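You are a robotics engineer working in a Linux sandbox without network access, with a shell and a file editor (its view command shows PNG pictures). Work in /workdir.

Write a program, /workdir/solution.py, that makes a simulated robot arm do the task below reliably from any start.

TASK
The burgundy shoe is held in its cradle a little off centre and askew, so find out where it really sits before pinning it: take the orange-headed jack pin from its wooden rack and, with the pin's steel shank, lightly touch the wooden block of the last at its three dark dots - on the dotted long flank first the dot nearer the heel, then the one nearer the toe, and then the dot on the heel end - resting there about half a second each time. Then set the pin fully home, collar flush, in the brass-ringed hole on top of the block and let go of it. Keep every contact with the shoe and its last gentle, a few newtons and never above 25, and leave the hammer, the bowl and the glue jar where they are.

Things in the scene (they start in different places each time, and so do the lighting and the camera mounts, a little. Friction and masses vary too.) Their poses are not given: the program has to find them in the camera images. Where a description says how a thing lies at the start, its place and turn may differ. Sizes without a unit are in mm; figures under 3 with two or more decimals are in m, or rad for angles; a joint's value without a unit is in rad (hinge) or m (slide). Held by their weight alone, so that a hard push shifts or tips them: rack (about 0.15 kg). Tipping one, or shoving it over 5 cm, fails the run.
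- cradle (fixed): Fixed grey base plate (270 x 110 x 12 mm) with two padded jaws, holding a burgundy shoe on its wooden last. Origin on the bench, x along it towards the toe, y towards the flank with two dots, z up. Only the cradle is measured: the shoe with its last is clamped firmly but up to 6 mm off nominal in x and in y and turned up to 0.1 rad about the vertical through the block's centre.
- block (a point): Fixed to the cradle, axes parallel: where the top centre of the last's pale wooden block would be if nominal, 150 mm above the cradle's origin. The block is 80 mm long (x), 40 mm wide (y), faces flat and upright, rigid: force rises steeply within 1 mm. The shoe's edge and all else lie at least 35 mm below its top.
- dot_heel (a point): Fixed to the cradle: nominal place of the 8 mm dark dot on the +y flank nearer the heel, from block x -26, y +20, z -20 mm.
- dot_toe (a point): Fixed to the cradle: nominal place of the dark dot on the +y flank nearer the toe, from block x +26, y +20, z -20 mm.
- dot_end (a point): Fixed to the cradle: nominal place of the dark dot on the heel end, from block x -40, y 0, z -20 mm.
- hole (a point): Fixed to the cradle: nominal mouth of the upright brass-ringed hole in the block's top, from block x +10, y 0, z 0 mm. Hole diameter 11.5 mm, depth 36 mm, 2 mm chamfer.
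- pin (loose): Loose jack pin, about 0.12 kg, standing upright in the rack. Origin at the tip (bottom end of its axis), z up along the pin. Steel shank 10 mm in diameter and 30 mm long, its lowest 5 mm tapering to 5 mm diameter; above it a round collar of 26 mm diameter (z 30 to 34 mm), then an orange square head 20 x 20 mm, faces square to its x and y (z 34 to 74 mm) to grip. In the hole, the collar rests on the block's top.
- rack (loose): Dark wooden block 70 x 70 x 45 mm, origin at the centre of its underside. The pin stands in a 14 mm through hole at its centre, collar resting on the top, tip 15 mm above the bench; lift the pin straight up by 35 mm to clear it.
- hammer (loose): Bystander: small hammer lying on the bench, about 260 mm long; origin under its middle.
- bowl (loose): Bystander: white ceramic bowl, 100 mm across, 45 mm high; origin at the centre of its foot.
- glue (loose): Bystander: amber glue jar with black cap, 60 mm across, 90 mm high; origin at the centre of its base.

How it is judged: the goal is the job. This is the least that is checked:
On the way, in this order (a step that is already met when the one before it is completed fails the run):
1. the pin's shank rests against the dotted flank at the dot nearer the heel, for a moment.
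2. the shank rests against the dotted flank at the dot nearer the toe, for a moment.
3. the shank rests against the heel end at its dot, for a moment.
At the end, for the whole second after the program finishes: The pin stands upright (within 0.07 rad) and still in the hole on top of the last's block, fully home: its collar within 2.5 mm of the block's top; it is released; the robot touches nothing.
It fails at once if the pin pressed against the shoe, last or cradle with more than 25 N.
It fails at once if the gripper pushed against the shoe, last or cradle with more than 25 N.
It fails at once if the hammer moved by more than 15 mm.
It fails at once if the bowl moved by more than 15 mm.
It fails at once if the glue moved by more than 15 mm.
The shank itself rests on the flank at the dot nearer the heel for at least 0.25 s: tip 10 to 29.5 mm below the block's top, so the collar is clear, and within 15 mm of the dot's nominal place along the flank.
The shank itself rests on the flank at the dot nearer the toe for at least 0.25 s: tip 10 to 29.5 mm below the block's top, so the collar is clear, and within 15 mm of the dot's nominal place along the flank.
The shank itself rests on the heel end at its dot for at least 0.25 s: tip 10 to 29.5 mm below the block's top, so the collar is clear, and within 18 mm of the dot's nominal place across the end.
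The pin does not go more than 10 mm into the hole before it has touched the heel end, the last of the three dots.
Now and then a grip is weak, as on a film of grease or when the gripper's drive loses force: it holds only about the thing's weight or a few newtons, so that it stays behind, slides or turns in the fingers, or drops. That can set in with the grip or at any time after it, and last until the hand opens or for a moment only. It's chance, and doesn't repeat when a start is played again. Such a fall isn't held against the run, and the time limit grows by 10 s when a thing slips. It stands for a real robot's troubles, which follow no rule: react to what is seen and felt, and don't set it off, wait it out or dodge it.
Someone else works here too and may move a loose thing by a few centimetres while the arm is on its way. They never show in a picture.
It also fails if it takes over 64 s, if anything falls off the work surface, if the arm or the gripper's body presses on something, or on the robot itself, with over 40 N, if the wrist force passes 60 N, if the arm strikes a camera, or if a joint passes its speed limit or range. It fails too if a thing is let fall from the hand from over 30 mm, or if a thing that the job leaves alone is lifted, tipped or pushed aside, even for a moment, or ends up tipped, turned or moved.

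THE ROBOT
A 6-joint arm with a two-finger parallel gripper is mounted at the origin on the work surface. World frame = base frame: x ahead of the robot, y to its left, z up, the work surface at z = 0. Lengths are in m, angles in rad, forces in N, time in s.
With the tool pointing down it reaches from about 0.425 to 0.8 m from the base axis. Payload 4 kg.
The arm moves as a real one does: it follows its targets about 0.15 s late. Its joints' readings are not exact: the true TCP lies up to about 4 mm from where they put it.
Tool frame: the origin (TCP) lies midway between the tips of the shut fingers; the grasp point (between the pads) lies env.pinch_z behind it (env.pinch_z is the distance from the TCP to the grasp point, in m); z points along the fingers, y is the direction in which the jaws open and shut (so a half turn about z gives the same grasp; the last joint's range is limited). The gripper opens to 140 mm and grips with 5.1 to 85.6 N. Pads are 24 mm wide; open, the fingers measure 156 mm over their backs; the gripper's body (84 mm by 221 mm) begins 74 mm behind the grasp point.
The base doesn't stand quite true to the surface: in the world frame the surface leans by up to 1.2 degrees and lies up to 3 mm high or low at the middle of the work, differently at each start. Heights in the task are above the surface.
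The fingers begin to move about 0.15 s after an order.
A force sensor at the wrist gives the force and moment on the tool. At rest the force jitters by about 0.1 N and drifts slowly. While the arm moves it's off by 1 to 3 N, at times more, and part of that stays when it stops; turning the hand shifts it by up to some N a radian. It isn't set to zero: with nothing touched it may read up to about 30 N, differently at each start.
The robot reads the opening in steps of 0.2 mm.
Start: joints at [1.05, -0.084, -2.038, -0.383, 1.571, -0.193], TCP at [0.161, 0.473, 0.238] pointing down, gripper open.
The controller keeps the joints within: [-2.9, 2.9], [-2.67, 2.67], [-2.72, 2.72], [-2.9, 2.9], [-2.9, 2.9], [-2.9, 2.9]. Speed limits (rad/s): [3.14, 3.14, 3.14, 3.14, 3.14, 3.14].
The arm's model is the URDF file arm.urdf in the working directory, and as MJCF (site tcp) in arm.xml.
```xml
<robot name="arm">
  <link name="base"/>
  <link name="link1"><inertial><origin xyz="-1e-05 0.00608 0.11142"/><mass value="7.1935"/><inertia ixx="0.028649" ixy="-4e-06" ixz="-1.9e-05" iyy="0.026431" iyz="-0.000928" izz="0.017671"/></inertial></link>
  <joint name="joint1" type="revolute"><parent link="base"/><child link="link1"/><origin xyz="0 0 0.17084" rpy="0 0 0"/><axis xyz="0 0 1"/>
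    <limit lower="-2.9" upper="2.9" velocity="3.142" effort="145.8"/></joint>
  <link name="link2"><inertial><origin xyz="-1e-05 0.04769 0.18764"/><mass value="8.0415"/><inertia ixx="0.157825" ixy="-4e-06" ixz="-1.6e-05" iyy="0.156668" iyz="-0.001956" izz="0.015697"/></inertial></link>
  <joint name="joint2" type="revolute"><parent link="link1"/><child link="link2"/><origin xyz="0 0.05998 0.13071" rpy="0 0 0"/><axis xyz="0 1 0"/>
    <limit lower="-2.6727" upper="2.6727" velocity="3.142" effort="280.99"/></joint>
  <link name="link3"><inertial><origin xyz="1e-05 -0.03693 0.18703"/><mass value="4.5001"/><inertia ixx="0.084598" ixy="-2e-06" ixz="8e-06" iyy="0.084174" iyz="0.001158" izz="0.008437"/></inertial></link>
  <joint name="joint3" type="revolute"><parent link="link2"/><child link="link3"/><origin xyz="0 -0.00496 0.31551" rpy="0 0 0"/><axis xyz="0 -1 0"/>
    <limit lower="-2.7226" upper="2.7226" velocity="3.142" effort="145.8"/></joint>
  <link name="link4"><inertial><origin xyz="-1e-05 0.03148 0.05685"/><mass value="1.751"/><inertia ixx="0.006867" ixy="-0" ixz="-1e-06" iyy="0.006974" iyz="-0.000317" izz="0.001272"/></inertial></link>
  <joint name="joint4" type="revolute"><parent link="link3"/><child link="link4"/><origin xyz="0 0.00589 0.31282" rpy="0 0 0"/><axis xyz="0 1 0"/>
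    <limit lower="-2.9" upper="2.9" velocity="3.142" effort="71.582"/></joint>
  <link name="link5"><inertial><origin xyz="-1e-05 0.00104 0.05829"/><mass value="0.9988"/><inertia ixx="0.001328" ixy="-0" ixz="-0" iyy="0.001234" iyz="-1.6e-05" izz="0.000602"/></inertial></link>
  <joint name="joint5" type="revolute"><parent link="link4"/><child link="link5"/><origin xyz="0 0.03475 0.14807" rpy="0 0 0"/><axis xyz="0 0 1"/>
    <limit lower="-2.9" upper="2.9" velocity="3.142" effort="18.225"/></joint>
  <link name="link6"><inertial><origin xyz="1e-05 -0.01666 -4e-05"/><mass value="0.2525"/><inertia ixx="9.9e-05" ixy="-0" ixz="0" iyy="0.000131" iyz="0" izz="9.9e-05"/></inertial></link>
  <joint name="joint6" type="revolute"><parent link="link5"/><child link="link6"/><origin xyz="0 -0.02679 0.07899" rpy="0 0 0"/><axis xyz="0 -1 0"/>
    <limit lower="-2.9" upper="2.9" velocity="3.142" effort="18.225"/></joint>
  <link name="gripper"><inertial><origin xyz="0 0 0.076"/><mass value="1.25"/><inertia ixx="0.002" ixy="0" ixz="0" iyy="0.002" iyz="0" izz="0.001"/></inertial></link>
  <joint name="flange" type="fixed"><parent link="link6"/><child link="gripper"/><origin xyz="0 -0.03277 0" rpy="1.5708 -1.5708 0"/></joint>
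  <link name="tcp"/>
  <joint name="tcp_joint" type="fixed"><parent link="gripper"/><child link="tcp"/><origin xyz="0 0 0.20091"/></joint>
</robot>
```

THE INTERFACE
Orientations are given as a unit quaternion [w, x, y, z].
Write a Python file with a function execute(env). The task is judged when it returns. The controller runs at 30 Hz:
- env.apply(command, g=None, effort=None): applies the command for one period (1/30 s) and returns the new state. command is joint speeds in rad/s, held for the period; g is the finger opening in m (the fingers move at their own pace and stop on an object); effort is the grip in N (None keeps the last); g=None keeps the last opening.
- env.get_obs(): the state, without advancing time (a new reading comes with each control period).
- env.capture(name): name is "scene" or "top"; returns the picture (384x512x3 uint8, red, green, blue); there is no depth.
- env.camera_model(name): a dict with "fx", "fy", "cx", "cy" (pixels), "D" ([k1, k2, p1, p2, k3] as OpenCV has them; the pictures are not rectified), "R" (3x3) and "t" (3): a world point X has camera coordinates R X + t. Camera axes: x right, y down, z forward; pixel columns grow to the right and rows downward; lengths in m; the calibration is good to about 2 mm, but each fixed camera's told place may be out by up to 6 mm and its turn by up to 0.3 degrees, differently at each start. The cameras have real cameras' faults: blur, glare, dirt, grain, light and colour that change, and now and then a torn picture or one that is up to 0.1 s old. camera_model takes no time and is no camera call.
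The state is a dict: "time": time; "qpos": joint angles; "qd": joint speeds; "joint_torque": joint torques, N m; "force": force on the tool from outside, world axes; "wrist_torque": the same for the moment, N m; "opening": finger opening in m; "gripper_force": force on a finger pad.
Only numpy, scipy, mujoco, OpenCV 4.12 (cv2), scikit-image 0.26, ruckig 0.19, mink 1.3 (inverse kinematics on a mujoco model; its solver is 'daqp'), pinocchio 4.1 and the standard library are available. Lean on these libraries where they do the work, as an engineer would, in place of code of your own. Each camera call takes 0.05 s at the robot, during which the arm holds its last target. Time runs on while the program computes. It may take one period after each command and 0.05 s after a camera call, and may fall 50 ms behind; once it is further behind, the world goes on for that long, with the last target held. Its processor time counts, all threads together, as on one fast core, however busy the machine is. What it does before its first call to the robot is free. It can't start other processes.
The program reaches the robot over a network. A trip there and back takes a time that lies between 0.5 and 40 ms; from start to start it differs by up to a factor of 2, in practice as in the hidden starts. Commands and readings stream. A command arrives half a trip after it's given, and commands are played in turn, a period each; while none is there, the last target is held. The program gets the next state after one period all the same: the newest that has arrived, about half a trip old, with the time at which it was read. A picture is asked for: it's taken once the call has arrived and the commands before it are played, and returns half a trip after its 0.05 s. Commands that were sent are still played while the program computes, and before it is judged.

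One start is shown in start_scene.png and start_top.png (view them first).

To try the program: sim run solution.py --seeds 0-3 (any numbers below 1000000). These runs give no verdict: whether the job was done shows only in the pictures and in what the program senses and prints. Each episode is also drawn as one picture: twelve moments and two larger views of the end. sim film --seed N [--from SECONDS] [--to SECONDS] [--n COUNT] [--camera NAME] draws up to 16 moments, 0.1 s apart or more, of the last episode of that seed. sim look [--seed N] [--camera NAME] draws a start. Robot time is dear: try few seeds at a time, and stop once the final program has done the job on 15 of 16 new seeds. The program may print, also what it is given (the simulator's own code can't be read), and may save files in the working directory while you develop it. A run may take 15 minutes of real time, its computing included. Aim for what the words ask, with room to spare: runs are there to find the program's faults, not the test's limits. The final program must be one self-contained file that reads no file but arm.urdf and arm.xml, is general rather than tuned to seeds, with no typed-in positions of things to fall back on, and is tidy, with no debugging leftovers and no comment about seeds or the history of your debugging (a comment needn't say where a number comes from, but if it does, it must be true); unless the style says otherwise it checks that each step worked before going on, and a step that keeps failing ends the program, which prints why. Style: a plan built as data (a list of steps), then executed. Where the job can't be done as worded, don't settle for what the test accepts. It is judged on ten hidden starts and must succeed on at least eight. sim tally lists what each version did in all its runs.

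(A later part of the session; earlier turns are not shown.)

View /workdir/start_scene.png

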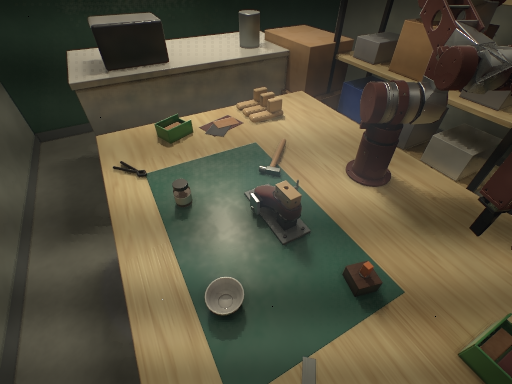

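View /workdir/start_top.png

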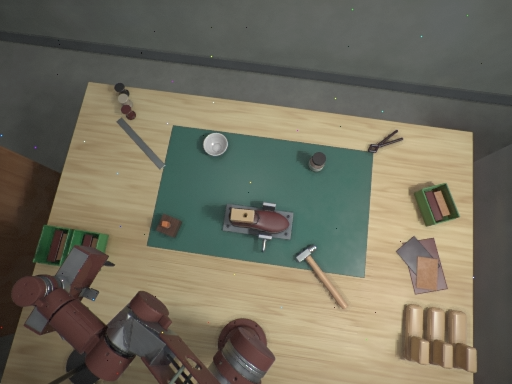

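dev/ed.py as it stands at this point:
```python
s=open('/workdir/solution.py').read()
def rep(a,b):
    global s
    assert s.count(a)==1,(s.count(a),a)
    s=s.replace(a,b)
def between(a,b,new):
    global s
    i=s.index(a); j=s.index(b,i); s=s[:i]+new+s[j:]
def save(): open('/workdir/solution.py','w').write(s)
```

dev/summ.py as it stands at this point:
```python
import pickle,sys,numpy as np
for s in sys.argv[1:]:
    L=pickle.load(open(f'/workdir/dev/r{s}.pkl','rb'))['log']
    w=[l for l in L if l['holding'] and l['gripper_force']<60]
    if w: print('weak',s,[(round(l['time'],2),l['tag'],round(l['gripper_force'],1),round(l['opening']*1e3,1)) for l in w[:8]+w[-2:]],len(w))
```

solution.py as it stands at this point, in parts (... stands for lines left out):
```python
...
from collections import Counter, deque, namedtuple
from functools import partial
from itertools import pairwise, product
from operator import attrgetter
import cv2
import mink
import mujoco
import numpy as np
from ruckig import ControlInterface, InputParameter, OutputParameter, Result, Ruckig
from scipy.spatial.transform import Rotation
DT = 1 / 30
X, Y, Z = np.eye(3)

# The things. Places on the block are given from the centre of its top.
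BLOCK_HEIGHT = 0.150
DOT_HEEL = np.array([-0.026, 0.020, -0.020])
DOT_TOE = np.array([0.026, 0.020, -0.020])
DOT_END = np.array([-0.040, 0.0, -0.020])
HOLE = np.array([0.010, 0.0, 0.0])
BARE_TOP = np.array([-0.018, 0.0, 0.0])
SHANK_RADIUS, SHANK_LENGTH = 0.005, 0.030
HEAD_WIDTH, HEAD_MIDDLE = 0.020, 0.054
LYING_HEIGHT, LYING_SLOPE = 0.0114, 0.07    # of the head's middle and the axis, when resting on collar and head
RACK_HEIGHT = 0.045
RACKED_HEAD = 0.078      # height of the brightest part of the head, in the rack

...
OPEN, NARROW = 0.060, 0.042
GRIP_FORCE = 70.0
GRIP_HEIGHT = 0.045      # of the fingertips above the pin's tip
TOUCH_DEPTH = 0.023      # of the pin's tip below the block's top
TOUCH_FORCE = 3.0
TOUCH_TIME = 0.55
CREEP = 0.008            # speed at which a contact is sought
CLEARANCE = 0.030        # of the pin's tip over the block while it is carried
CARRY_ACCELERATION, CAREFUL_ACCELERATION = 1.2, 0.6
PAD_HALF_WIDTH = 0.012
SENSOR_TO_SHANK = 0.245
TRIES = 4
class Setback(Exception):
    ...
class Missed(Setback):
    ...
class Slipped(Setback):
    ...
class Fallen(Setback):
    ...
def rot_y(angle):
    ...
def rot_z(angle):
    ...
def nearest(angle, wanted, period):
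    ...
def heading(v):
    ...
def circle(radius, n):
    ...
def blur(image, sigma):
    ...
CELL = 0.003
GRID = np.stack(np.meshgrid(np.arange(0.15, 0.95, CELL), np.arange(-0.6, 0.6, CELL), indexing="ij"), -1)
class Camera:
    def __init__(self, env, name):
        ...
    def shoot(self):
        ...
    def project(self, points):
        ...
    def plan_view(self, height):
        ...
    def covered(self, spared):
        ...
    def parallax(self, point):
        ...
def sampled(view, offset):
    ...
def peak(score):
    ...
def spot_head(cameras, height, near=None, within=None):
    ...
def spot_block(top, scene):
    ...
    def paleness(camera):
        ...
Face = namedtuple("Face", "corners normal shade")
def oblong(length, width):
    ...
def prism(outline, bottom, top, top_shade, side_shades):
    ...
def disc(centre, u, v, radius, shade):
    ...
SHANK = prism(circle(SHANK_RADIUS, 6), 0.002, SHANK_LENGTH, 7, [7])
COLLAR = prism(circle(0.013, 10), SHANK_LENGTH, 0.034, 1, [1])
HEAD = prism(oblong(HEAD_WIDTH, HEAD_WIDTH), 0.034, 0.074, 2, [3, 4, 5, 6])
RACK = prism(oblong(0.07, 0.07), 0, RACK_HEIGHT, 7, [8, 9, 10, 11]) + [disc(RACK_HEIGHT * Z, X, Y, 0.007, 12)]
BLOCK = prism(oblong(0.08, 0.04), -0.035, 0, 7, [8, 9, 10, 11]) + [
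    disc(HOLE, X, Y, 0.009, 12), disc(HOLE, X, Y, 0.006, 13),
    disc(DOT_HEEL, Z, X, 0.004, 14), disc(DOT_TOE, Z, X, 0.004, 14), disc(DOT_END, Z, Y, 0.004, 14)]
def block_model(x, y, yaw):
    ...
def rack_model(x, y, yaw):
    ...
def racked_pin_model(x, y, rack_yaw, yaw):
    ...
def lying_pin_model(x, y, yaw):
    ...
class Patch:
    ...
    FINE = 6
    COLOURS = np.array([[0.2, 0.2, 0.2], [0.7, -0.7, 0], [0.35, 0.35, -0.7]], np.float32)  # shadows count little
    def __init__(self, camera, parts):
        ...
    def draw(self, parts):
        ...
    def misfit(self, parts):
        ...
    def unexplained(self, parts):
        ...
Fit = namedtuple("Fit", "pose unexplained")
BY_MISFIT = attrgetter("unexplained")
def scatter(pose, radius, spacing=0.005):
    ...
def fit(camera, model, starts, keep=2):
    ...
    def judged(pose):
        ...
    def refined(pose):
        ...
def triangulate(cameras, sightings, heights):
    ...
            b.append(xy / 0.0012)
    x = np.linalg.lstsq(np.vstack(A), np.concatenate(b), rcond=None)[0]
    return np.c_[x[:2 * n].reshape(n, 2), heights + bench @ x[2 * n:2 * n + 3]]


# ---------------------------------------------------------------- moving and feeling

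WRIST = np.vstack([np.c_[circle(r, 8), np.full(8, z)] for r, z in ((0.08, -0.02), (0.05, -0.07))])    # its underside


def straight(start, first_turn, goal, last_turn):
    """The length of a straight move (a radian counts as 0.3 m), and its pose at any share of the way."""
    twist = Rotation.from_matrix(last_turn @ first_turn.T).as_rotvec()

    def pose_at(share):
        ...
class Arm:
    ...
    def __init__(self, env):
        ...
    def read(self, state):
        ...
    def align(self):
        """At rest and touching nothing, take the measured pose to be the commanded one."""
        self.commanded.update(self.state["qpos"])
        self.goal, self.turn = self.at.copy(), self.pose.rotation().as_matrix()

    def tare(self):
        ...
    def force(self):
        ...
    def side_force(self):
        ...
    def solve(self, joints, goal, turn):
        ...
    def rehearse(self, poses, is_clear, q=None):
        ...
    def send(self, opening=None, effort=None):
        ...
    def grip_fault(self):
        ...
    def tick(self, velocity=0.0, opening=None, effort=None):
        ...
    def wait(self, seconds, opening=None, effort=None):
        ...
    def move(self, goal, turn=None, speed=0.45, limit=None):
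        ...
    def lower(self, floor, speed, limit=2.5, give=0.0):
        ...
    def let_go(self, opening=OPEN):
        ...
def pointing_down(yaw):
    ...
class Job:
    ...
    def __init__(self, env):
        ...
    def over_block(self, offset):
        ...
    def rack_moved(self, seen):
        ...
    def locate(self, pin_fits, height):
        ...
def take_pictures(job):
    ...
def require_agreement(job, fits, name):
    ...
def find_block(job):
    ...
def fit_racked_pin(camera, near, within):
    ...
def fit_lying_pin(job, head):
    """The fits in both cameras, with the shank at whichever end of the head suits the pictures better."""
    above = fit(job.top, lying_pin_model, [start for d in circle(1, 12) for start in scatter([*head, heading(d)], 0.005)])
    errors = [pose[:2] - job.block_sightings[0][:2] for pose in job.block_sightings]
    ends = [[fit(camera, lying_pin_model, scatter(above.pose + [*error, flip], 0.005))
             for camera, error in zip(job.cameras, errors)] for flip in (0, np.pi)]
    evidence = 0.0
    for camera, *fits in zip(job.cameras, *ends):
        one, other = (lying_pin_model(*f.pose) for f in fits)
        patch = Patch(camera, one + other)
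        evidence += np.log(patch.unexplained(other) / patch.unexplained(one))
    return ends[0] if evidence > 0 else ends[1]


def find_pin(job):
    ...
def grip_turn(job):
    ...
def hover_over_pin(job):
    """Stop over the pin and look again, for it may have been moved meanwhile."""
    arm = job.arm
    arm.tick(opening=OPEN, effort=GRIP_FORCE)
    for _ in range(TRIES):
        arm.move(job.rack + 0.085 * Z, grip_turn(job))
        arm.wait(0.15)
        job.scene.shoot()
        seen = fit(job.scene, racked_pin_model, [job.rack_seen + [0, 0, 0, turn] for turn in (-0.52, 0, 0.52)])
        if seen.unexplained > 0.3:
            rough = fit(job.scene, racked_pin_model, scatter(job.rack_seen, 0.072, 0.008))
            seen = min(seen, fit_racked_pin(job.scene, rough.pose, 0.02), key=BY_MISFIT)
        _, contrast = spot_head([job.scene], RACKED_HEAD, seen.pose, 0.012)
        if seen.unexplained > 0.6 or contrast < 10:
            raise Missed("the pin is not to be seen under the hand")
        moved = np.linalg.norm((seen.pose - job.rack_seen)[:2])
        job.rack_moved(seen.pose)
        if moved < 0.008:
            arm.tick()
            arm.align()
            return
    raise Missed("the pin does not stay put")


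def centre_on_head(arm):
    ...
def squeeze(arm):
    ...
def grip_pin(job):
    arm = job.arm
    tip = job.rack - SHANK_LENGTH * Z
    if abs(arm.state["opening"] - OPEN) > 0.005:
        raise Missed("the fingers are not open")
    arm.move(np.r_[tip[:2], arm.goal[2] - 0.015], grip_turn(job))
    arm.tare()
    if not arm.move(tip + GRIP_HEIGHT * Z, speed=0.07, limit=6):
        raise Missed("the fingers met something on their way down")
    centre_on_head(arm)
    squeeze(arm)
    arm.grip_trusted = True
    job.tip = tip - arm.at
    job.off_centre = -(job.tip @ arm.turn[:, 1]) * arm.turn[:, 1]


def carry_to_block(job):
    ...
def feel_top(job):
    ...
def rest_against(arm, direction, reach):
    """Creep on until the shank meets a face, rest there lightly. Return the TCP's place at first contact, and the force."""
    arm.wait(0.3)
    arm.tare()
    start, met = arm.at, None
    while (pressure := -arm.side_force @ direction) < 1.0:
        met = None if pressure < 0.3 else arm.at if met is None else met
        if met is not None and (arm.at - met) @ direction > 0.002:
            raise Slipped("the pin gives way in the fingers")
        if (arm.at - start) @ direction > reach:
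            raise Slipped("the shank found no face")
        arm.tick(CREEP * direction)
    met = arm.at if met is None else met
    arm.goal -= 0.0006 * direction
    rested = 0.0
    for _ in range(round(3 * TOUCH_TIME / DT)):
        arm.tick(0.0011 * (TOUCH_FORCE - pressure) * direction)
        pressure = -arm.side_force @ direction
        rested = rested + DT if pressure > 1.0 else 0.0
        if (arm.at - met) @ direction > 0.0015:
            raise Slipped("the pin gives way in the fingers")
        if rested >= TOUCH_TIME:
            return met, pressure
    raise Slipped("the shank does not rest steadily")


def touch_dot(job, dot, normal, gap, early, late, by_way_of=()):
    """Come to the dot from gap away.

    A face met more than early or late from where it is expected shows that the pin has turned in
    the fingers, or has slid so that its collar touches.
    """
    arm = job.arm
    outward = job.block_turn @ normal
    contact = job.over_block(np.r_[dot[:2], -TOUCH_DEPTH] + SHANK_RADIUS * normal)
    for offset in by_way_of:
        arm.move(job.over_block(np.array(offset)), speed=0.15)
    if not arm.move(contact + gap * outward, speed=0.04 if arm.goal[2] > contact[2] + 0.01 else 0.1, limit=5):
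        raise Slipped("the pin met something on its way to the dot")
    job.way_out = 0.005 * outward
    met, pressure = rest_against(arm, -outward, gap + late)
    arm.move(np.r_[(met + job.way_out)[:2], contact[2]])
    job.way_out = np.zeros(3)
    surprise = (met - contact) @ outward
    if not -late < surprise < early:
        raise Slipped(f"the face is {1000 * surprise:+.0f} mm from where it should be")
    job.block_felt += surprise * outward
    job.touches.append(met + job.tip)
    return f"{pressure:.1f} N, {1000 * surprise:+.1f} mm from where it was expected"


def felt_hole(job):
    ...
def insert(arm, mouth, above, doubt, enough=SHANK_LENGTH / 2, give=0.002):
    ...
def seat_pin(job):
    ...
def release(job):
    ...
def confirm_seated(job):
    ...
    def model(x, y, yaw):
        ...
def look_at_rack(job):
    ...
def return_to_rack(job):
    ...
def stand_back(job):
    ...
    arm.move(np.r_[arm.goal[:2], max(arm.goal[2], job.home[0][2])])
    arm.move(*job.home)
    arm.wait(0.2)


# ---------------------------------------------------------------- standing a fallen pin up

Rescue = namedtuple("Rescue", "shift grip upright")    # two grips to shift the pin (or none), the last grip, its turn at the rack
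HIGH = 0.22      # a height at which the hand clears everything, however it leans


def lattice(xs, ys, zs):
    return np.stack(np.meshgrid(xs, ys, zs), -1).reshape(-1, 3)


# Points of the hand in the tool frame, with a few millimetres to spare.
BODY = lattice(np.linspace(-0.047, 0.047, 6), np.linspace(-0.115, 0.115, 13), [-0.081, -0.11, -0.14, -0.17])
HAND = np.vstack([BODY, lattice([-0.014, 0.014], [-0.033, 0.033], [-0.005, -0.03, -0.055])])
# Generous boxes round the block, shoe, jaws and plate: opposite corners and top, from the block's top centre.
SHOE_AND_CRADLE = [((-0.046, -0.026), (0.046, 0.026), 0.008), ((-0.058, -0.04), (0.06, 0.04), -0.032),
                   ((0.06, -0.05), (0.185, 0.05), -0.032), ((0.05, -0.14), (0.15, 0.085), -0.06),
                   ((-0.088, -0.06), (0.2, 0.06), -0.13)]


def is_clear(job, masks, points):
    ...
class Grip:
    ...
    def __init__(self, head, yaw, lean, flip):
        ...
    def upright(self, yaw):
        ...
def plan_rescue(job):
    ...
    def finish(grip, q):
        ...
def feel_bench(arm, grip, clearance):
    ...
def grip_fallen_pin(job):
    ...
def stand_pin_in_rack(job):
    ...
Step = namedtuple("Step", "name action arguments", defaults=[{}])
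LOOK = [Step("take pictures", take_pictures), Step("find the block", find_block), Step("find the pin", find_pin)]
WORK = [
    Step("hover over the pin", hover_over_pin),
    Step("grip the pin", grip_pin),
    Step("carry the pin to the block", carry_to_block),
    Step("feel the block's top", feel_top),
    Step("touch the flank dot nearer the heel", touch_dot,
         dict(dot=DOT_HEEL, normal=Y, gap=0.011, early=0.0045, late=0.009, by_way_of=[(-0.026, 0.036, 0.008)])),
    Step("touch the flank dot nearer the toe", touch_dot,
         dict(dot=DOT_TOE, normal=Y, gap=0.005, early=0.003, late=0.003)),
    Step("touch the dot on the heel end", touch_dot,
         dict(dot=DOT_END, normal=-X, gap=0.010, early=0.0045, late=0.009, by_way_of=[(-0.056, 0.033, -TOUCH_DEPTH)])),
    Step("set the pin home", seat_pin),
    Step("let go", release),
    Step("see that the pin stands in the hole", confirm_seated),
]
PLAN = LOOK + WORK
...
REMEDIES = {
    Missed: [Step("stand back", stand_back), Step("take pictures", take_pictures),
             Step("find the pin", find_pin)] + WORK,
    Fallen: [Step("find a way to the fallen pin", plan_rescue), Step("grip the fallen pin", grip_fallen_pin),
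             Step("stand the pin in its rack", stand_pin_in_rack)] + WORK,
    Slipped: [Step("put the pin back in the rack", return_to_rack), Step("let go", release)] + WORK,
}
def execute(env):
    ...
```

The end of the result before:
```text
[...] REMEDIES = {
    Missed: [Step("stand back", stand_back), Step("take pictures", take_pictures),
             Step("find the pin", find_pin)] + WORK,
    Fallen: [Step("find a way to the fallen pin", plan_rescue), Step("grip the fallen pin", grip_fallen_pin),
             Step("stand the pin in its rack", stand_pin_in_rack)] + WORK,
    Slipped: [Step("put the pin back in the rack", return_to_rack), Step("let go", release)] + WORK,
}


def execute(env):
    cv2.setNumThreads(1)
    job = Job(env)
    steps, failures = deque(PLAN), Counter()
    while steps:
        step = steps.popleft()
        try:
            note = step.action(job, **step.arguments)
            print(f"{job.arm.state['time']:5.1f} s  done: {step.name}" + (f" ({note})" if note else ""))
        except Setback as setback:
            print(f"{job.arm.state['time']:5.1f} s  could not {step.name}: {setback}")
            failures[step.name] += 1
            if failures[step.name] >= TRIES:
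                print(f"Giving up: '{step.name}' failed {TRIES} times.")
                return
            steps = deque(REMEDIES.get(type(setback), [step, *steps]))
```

```bash
cd /workdir; cat > dev/e9.py <<'E'
from ed import *
rep('''    above = fit(job.top, lying_pin_model, [start for d in circle(1, 12) for start in scatter([*head, heading(d)], 0.005)])
''','''    above = fit(job.top, lying_pin_model,
                [start for d in circle(1, 12) for start in scatter([*head, heading(d)], 0.005)])
''')
rep('''a face, rest there lightly. Return the TCP's place at first contact, and the force."""''','''a face and rest there. Return the TCP's place at first contact and the force."""''')
rep('''Rescue = namedtuple("Rescue", "shift grip upright")    # two grips to shift the pin (or none), the last grip, its turn at the rack
''','''# The grips that take the pin and lay it down if it must be shifted, the grip that lifts it, and the turn at the rack.
Rescue = namedtuple("Rescue", "shift grip upright")
''')
rep("# Generous boxes","# Rough boxes")
rep("    arm.grip_trusted = True\n","    arm.align()\n    arm.grip_trusted = True\n")
rep("At rest and touching nothing, take","At rest and free of load, take")
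rep("WRIST = np.vstack([np.c_[circle(r, 8), np.full(8, z)] for r, z in ((0.08, -0.02), (0.05, -0.07))])    # its underside","# Points on the underside of the wrist, from any point of its spine.\nWRIST = np.vstack([np.c_[circle(r, 8), np.full(8, z)] for r, z in ((0.08, -0.02), (0.05, -0.07))])")
rep("        met = None if pressure < 0.3 else arm.at if met is None else met\n        if met is not None and (arm.at - met) @ direction > 0.002:\n","        if pressure < 0.3:\n            met = None\n        elif met is None:\n            met = arm.at\n        elif (arm.at - met) @ direction > 0.002:\n")
rep("BARE_TOP = np.array([-0.018, 0.0, 0.0])","BARE_TOP = np.array([-0.018, 0.0, 0.0])    # well away from the hole and the edges")
rep("else 0.1, limit=5)","else 0.1, limit=6)")
save()
E
PYTHONPATH=dev python dev/e9.py; awk 'length>120{print FILENAME": "FNR}' solution.py; grep -n "DEV\|seed" solution.py
python - <<'E'
import pickle,numpy as np
m=[]
for s in range(4,24):
    L=pickle.load(open(f'/workdir/dev/r{s}.pkl','rb'))['log']
    T=[l for l in L if l['tag']=='touch_dot']
    F=np.array([l['force'] for l in T]);M=np.array([l['wrist_torque'] for l in T]);F-=np.median(F,0);M-=np.median(M,0)
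    free=np.linalg.norm(M,axis=1)<.25
    m.append(np.linalg.norm(F[free],axis=1).max())
print('largest free-motion force reading',np.round(m,1))
E
sim run solution.py --seeds 1000-1007 | grep -v "done: take\|done: find\|done: hover\|done: let\|done: carry\|done: grip\|printed"
```

```text
largest free-motion force reading [2.4 2.2 2.  2.  2.2 2.8 1.8 2.1 2.5 2.9 2.2 1.8 2.2 2.  2.8 2.4 2.4 1.9
 2.  2.2]
seed 1000: ran (30.42 s, 0.62 s of it while the program computed)
  peaks (forces smoothed over 0.04 s; joint_speed as a share of its limit): {'wrist_N': 4.41, 'joint_speed': 0.29}
     12.4 s  done: feel the block's top (+0.7 mm from where it was expected)
     16.6 s  done: touch the flank dot nearer the heel (3.6 N, -0.5 mm from where it was expected)
     19.3 s  done: touch the flank dot nearer the toe (4.1 N, -0.2 mm from where it was expected)
     23.1 s  done: touch the dot on the heel end (4.2 N, +0.4 mm from where it was expected)
     27.6 s  done: set the pin home (it went 29.5 mm down)
     29.0 s  done: see that the pin stands in the hole
seed 1001: ran (31.12 s, 1.17 s of it while the program computed)
  peaks (forces smoothed over 0.04 s; joint_speed as a share of its limit): {'wrist_N': 4.53, 'joint_speed': 0.39}
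     12.7 s  done: feel the block's top (-0.4 mm from where it was expected)
     17.0 s  done: touch the flank dot nearer the heel (4.2 N, -1.4 mm from where it was expected)
     19.7 s  done: touch the flank dot nearer the toe (4.3 N, -0.4 mm from where it was expected)
     23.7 s  done: touch the dot on the heel end (4.2 N, -1.3 mm from where it was expected)
     28.3 s  done: set the pin home (it went 30.2 mm down)
     29.7 s  done: see that the pin stands in the hole
seed 1002: ran (30.62 s, 0.63 s of it while the program computed)
  peaks (forces smoothed over 0.04 s; joint_speed as a share of its limit): {'wrist_N': 4.43, 'joint_speed': 0.3}
     12.4 s  done: feel the block's top (+0.4 mm from where it was expected)
     16.6 s  done: touch the flank dot nearer the heel (4.0 N, -1.2 mm from where it was expected)
     19.3 s  done: touch the flank dot nearer the toe (4.1 N, -0.5 mm from where it was expected)
     23.3 s  done: touch the dot on the heel end (4.3 N, -0.3 mm from where it was expected)
     27.8 s  done: set the pin home (it went 29.7 mm down)
     29.2 s  done: see that the pin stands in the hole
seed 1003: ran (30.87 s, 0.54 s of it while the program computed)
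  peaks (forces smoothed over 0.04 s; joint_speed as a share of its limit): {'wrist_N': 4.6, 'joint_speed': 0.31}
     12.3 s  done: feel the block's top (-1.6 mm from where it was expected)
     16.6 s  done: touch the flank dot nearer the heel (3.8 N, -1.3 mm from where it was expected)
     19.2 s  done: touch the flank dot nearer the toe (3.8 N, -0.0 mm from where it was expected)
     23.4 s  done: touch the dot on the heel end (4.4 N, -2.3 mm from where it was expected)
     28.1 s  done: set the pin home (it went 30.2 mm down)
     29.4 s  done: see that the pin stands in the hole
seed 1004: ran (31.2 s, 0.88 s of it while the program computed)
  peaks (forces smoothed over 0.04 s; joint_speed as a share of its limit): {'wrist_N': 5.37, 'joint_speed': 0.29}
     12.7 s  done: feel the block's top (-2.8 mm from where it was expected)
     17.0 s  done: touch the flank dot nearer the heel (3.6 N, -2.2 mm from where it was expected)
     19.7 s  done: touch the flank dot nearer the toe (3.9 N, -0.3 mm from where it was expected)
     23.8 s  done: touch the dot on the heel end (4.9 N, -1.1 mm from where it was expected)
     28.4 s  done: set the pin home (it went 30.3 mm down)
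     29.7 s  done: see that the pin stands in the hole
seed 1005: ran (30.89 s, 0.82 s of it while the program computed)
  peaks (forces smoothed over 0.04 s; joint_speed as a share of its limit): {'wrist_N': 5.14, 'joint_speed': 0.31}
     12.3 s  done: feel the block's top (-1.2 mm from where it was expected)
     16.6 s  done: touch the flank dot nearer the heel (4.0 N, -1.6 mm from where it was expected)
     19.3 s  done: touch the flank dot nearer the toe (3.8 N, -0.4 mm from where it was expected)
     23.4 s  done: touch the dot on the heel end (4.9 N, -1.2 mm from where it was expected)
     28.1 s  done: set the pin home (it went 30.3 mm down)
     29.4 s  done: see that the pin stands in the hole
seed 1006: ran (30.97 s, 0.74 s of it while the program computed)
  peaks (forces smoothed over 0.04 s; joint_speed as a share of its limit): {'wrist_N': 4.64, 'joint_speed': 0.28}
     12.3 s  done: feel the block's top (-2.3 mm from where it was expected)
     16.7 s  done: touch the flank dot nearer the heel (3.7 N, -2.1 mm from where it was expected)
     19.4 s  done: touch the flank dot nearer the toe (3.6 N, -0.4 mm from where it was expected)
     23.4 s  done: touch the dot on the heel end (4.3 N, -1.1 mm from where it was expected)
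     28.1 s  done: set the pin home (it went 30.5 mm down)
     29.5 s  done: see that the pin stands in the hole
seed 1007: ran (30.27 s, 0.52 s of it while the program computed)
  peaks (forces smoothed over 0.04 s; joint_speed as a share of its limit): {'wrist_N': 4.63, 'joint_speed': 0.27}
     11.9 s  done: feel the block's top (+0.4 mm from where it was expected)
     16.1 s  done: touch the flank dot nearer the heel (4.0 N, -0.9 mm from where it was expected)
     18.8 s  done: touch the flank dot nearer the toe (3.9 N, -0.2 mm from where it was expected)
     22.9 s  done: touch the dot on the heel end (4.4 N, -1.6 mm from where it was expected)
     27.4 s  done: set the pin home (it went 29.8 mm down)
     28.8 s  done: see that the pin stands in the hole
seed 1000 drawn, picture: /workdir/pics/film_74_1000.png
seed 1001 drawn, picture: /workdir/pics/film_74_1001.png
seed 1002 drawn, picture: /workdir/pics/film_74_1002.png
seed 1003 drawn, picture: /workdir/pics/film_74_1003.png
seed 1004 drawn, picture: /workdir/pics/film_74_1004.png
seed 1005 drawn, picture: /workdir/pics/film_74_1005.png
seed 1006 drawn, picture: /workdir/pics/film_74_1006.png
seed 1007 drawn, picture: /workdir/pics/film_74_1007.png
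8 run
```

```bash
cd /workdir; sim run solution.py --seeds 1008-1015 | grep -v "done: take\|done: find\|done: hover\|done: let\|done: carry\|done: grip\|printed"; sim tally; sim film --seed 1003 --from 15.8 --to 24 --n 9; python - <<'E'
import cv2,glob,numpy as np
T=[]
for s in range(1000,1016):
    im=cv2.imread(sorted(glob.glob(f'/workdir/pics/film_*_{s}.png'))[-1])
    T.append(cv2.resize(im[790:1060,760:1080],None,fx=1.5,fy=1.5,interpolation=cv2.INTER_CUBIC))
cv2.imwrite('/workdir/dev/a.png',np.vstack([np.hstack(T[i*4:i*4+4]) for i in range(4)]))
E
```

View /workdir/dev/a.png

```text
seed 1008: ran (30.97 s, 1.07 s of it while the program computed)
  peaks (forces smoothed over 0.04 s; joint_speed as a share of its limit): {'wrist_N': 4.73, 'joint_speed': 0.29}
     12.6 s  done: feel the block's top (-1.7 mm from where it was expected)
     16.8 s  done: touch the flank dot nearer the heel (4.0 N, -1.4 mm from where it was expected)
     19.5 s  done: touch the flank dot nearer the toe (4.3 N, -0.2 mm from where it was expected)
     23.6 s  done: touch the dot on the heel end (4.6 N, -1.4 mm from where it was expected)
     28.1 s  done: set the pin home (it went 30.1 mm down)
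     29.5 s  done: see that the pin stands in the hole
seed 1009: ran (31.77 s, 1.1 s of it while the program computed)
  peaks (forces smoothed over 0.04 s; joint_speed as a share of its limit): {'wrist_N': 4.73, 'joint_speed': 0.31}
     13.0 s  done: feel the block's top (-2.2 mm from where it was expected)
     17.4 s  done: touch the flank dot nearer the heel (3.7 N, -2.1 mm from where it was expected)
     20.1 s  done: touch the flank dot nearer the toe (3.7 N, -0.7 mm from where it was expected)
     24.2 s  done: touch the dot on the heel end (4.7 N, -1.7 mm from where it was expected)
     28.9 s  done: set the pin home (it went 30.4 mm down)
     30.3 s  done: see that the pin stands in the hole
seed 1010: ran (31.2 s, 1.38 s of it while the program computed)
  peaks (forces smoothed over 0.04 s; joint_speed as a share of its limit): {'wrist_N': 4.53, 'joint_speed': 0.33}
     12.7 s  done: feel the block's top (-1.1 mm from where it was expected)
     17.1 s  done: touch the flank dot nearer the heel (3.8 N, -2.2 mm from where it was expected)
     19.8 s  done: touch the flank dot nearer the toe (4.0 N, -0.1 mm from where it was expected)
     23.8 s  done: touch the dot on the heel end (4.4 N, -1.1 mm from where it was expected)
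     28.4 s  done: set the pin home (it went 30.0 mm down)
     29.8 s  done: see that the pin stands in the hole
seed 1011: ran (30.47 s, 0.52 s of it while the program computed)
  peaks (forces smoothed over 0.04 s; joint_speed as a share of its limit): {'wrist_N': 5.11, 'joint_speed': 0.31}
     11.9 s  done: feel the block's top (-0.2 mm from where it was expected)
     16.2 s  done: touch the flank dot nearer the heel (1.9 N, -2.0 mm from where it was expected)
     19.1 s  done: touch the flank dot nearer the toe (4.8 N, -1.3 mm from where it was expected)
     23.3 s  done: touch the dot on the heel end (4.5 N, -2.7 mm from where it was expected)
     27.6 s  done: set the pin home (it went 29.2 mm down)
     29.0 s  done: see that the pin stands in the hole
seed 1012: ran (31.53 s, 0.85 s of it while the program computed)
  peaks (forces smoothed over 0.04 s; joint_speed as a share of its limit): {'wrist_N': 4.35, 'joint_speed': 0.29}
    The grip is weak: gripping afresh.
     13.3 s  done: feel the block's top (+1.0 mm from where it was expected)
     17.6 s  done: touch the flank dot nearer the heel (4.0 N, -0.7 mm from where it was expected)
     20.2 s  done: touch the flank dot nearer the toe (3.8 N, -0.2 mm from where it was expected)
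     24.2 s  done: touch the dot on the heel end (4.3 N, -0.5 mm from where it was expected)
     28.7 s  done: set the pin home (it went 29.5 mm down)
     30.1 s  done: see that the pin stands in the hole
seed 1013: ran (30.65 s, 0.82 s of it while the program computed)
  peaks (forces smoothed over 0.04 s; joint_speed as a share of its limit): {'wrist_N': 4.76, 'joint_speed': 0.41}
     12.1 s  done: feel the block's top (+1.4 mm from where it was expected)
     16.5 s  done: touch the flank dot nearer the heel (4.2 N, -2.6 mm from where it was expected)
     19.1 s  done: touch the flank dot nearer the toe (3.9 N, +0.1 mm from where it was expected)
     23.3 s  done: touch the dot on the heel end (4.8 N, -2.1 mm from where it was expected)
     27.8 s  done: set the pin home (it went 30.3 mm down)
     29.2 s  done: see that the pin stands in the hole
seed 1014: ran (30.63 s, 1.03 s of it while the program computed)
  peaks (forces smoothed over 0.04 s; joint_speed as a share of its limit): {'wrist_N': 4.55, 'joint_speed': 0.35}
     12.4 s  done: feel the block's top (+0.0 mm from where it was expected)
     16.7 s  done: touch the flank dot nearer the heel (4.1 N, -1.1 mm from where it was expected)
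     19.4 s  done: touch the flank dot nearer the toe (4.3 N, -0.1 mm from where it was expected)
     23.3 s  done: touch the dot on the heel end (4.3 N, -0.7 mm from where it was expected)
     27.8 s  done: set the pin home (it went 29.5 mm down)
     29.2 s  done: see that the pin stands in the hole
seed 1015: ran (30.63 s, 0.64 s of it while the program computed)
  peaks (forces smoothed over 0.04 s; joint_speed as a share of its limit): {'wrist_N': 4.85, 'joint_speed': 0.33}
     12.2 s  done: feel the block's top (-1.1 mm from where it was expected)
     16.4 s  done: touch the flank dot nearer the heel (4.3 N, -0.3 mm from where it was expected)
     19.1 s  done: touch the flank dot nearer the toe (3.8 N, -0.3 mm from where it was expected)
     23.1 s  done: touch the dot on the heel end (4.3 N, -0.7 mm from where it was expected)
     27.8 s  done: set the pin home (it went 30.3 mm down)
     29.2 s  done: see that the pin stands in the hole
seed 1008 drawn, picture: /workdir/pics/film_82_1008.png
seed 1009 drawn, picture: /workdir/pics/film_82_1009.png
seed 1010 drawn, picture: /workdir/pics/film_82_1010.png
seed 1011 drawn, picture: /workdir/pics/film_82_1011.png
seed 1012 drawn, picture: /workdir/pics/film_82_1012.png
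seed 1013 drawn, picture: /workdir/pics/film_82_1013.png
seed 1014 drawn, picture: /workdir/pics/film_82_1014.png
seed 1015 drawn, picture: /workdir/pics/film_82_1015.png
8 run
versions 1-2: 14 runs
version 3, dev/exp.py: 2 runs, on seeds 0,2; peak wrist force 5 N, highest fall 0 mm, largest shift of a thing to be left alone 4 mm
version 4, dev/run.py: 4 runs, on seeds 0-3; peak wrist force 12 N, highest fall 0 mm, largest shift of a thing to be left alone 0 mm
version 5, dev/run.py: 8 runs, on seeds 4-11; peak wrist force 5 N, highest fall 0 mm, largest shift of a thing to be left alone 1 mm
version 6, dev/run.py: 12 runs, on seeds 12-23; peak wrist force 5 N, highest fall 0 mm, largest shift of a thing to be left alone 1 mm
version 7, dev/run.py: 8 runs, on seeds 100-107; peak wrist force 26 N, highest fall 47 mm, largest shift of a thing to be left alone 2 mm
version 8, dev/run.py: 4 runs, on seeds 110-113; peak wrist force 3 N, highest fall 153 mm, largest shift of a thing to be left alone 0 mm
version 9, dev/run.py: 3 runs, on seeds 111,114-115; peak wrist force 11 N, highest fall 147 mm, largest shift of a thing to be left alone 2 mm
version 10, dev/run.py: 3 runs, on seeds 112,114-115; peak wrist force 22 N, highest fall 163 mm, largest shift of a thing to be left alone 1 mm
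version 11, dev/run.py: 3 runs, on seeds 120-122; peak wrist force 5 N, highest fall 0 mm, largest shift of a thing to be left alone 2 mm
version 12, dev/run.py: 2 runs, on seeds 114,116; peak wrist force 8 N, highest fall 155 mm, largest shift of a thing to be left alone 2 mm
version 13, dev/run.py: 3 runs, on seeds 114,117-118; peak wrist force 12 N, highest fall 140 mm, largest shift of a thing to be left alone 3 mm
version 14, solution.py as it stands: 16 runs, on seeds 1000-1015; peak wrist force 5 N, highest fall 0 mm, largest shift of a thing to be left alone 1 mm
picture: /workdir/pics/part_1_1003.png
```

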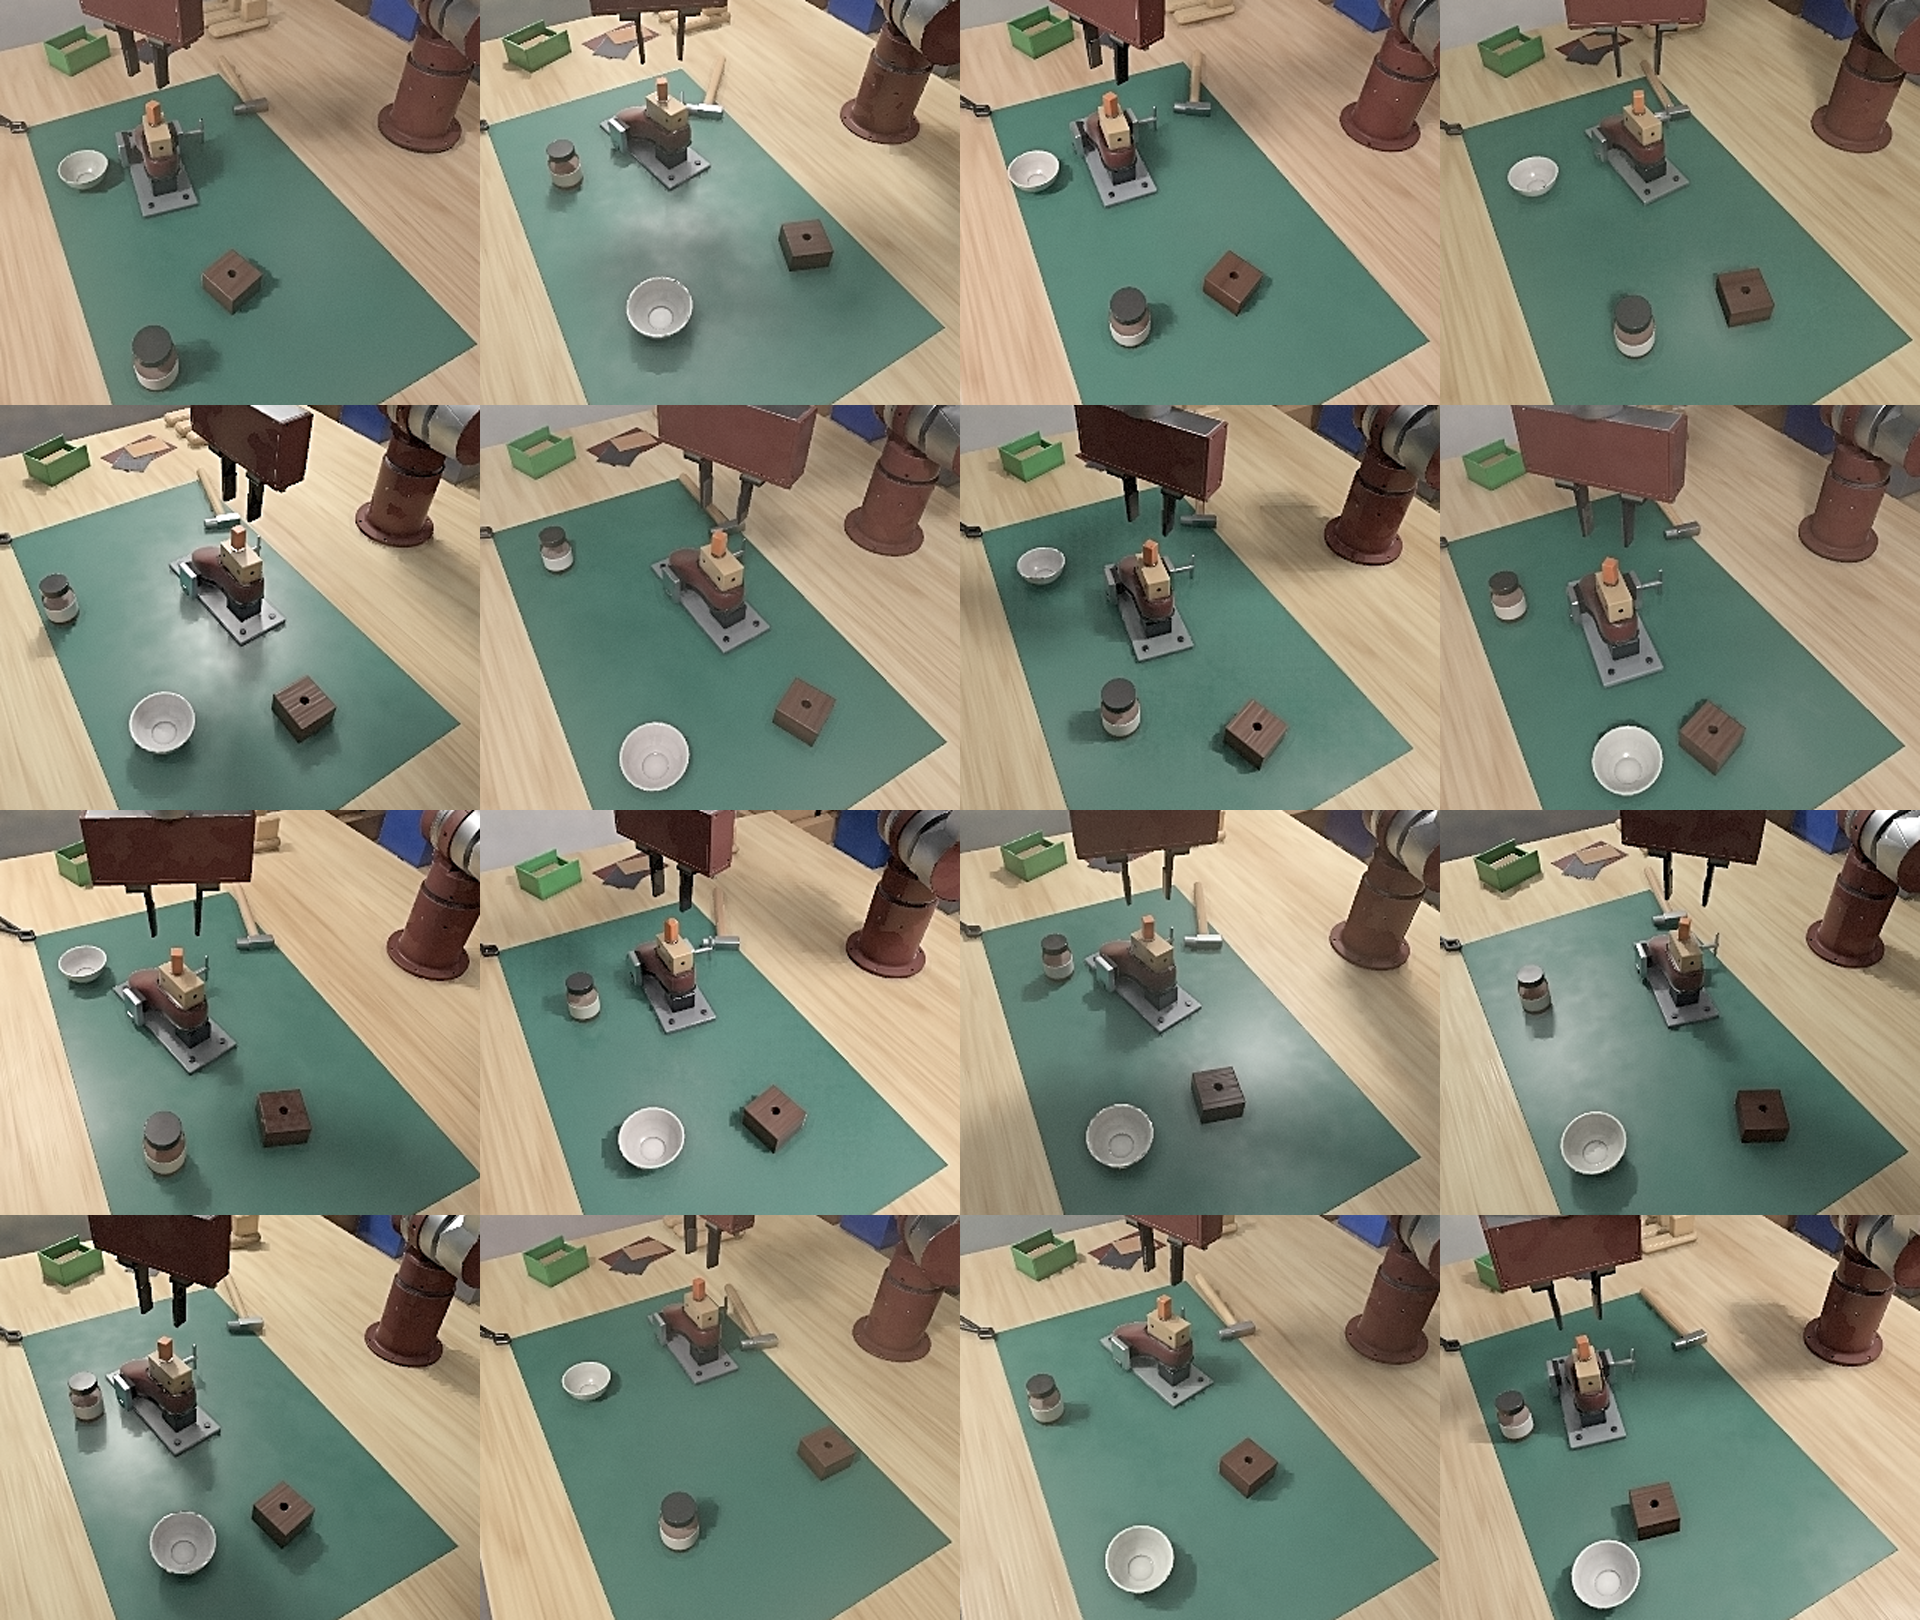

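View /workdir/pics/part_1_1003.png

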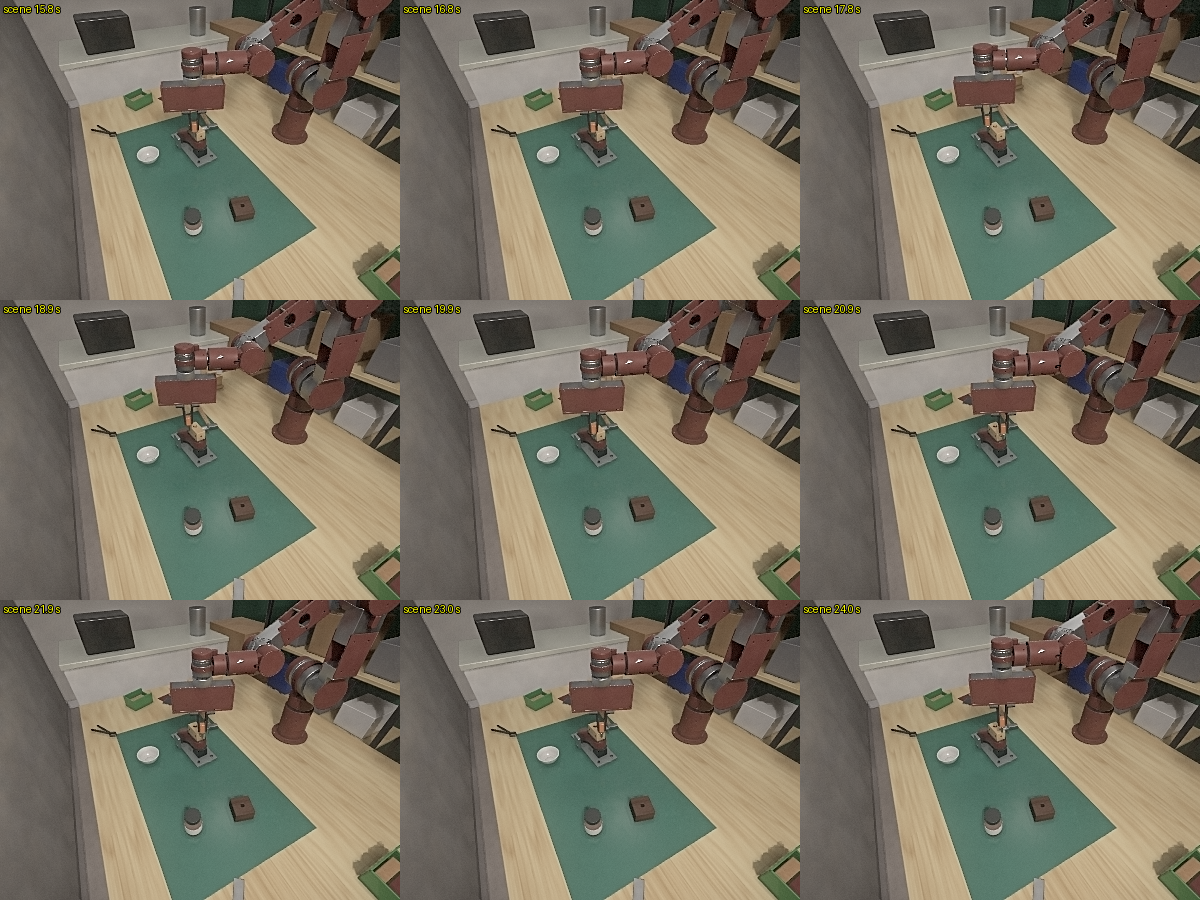

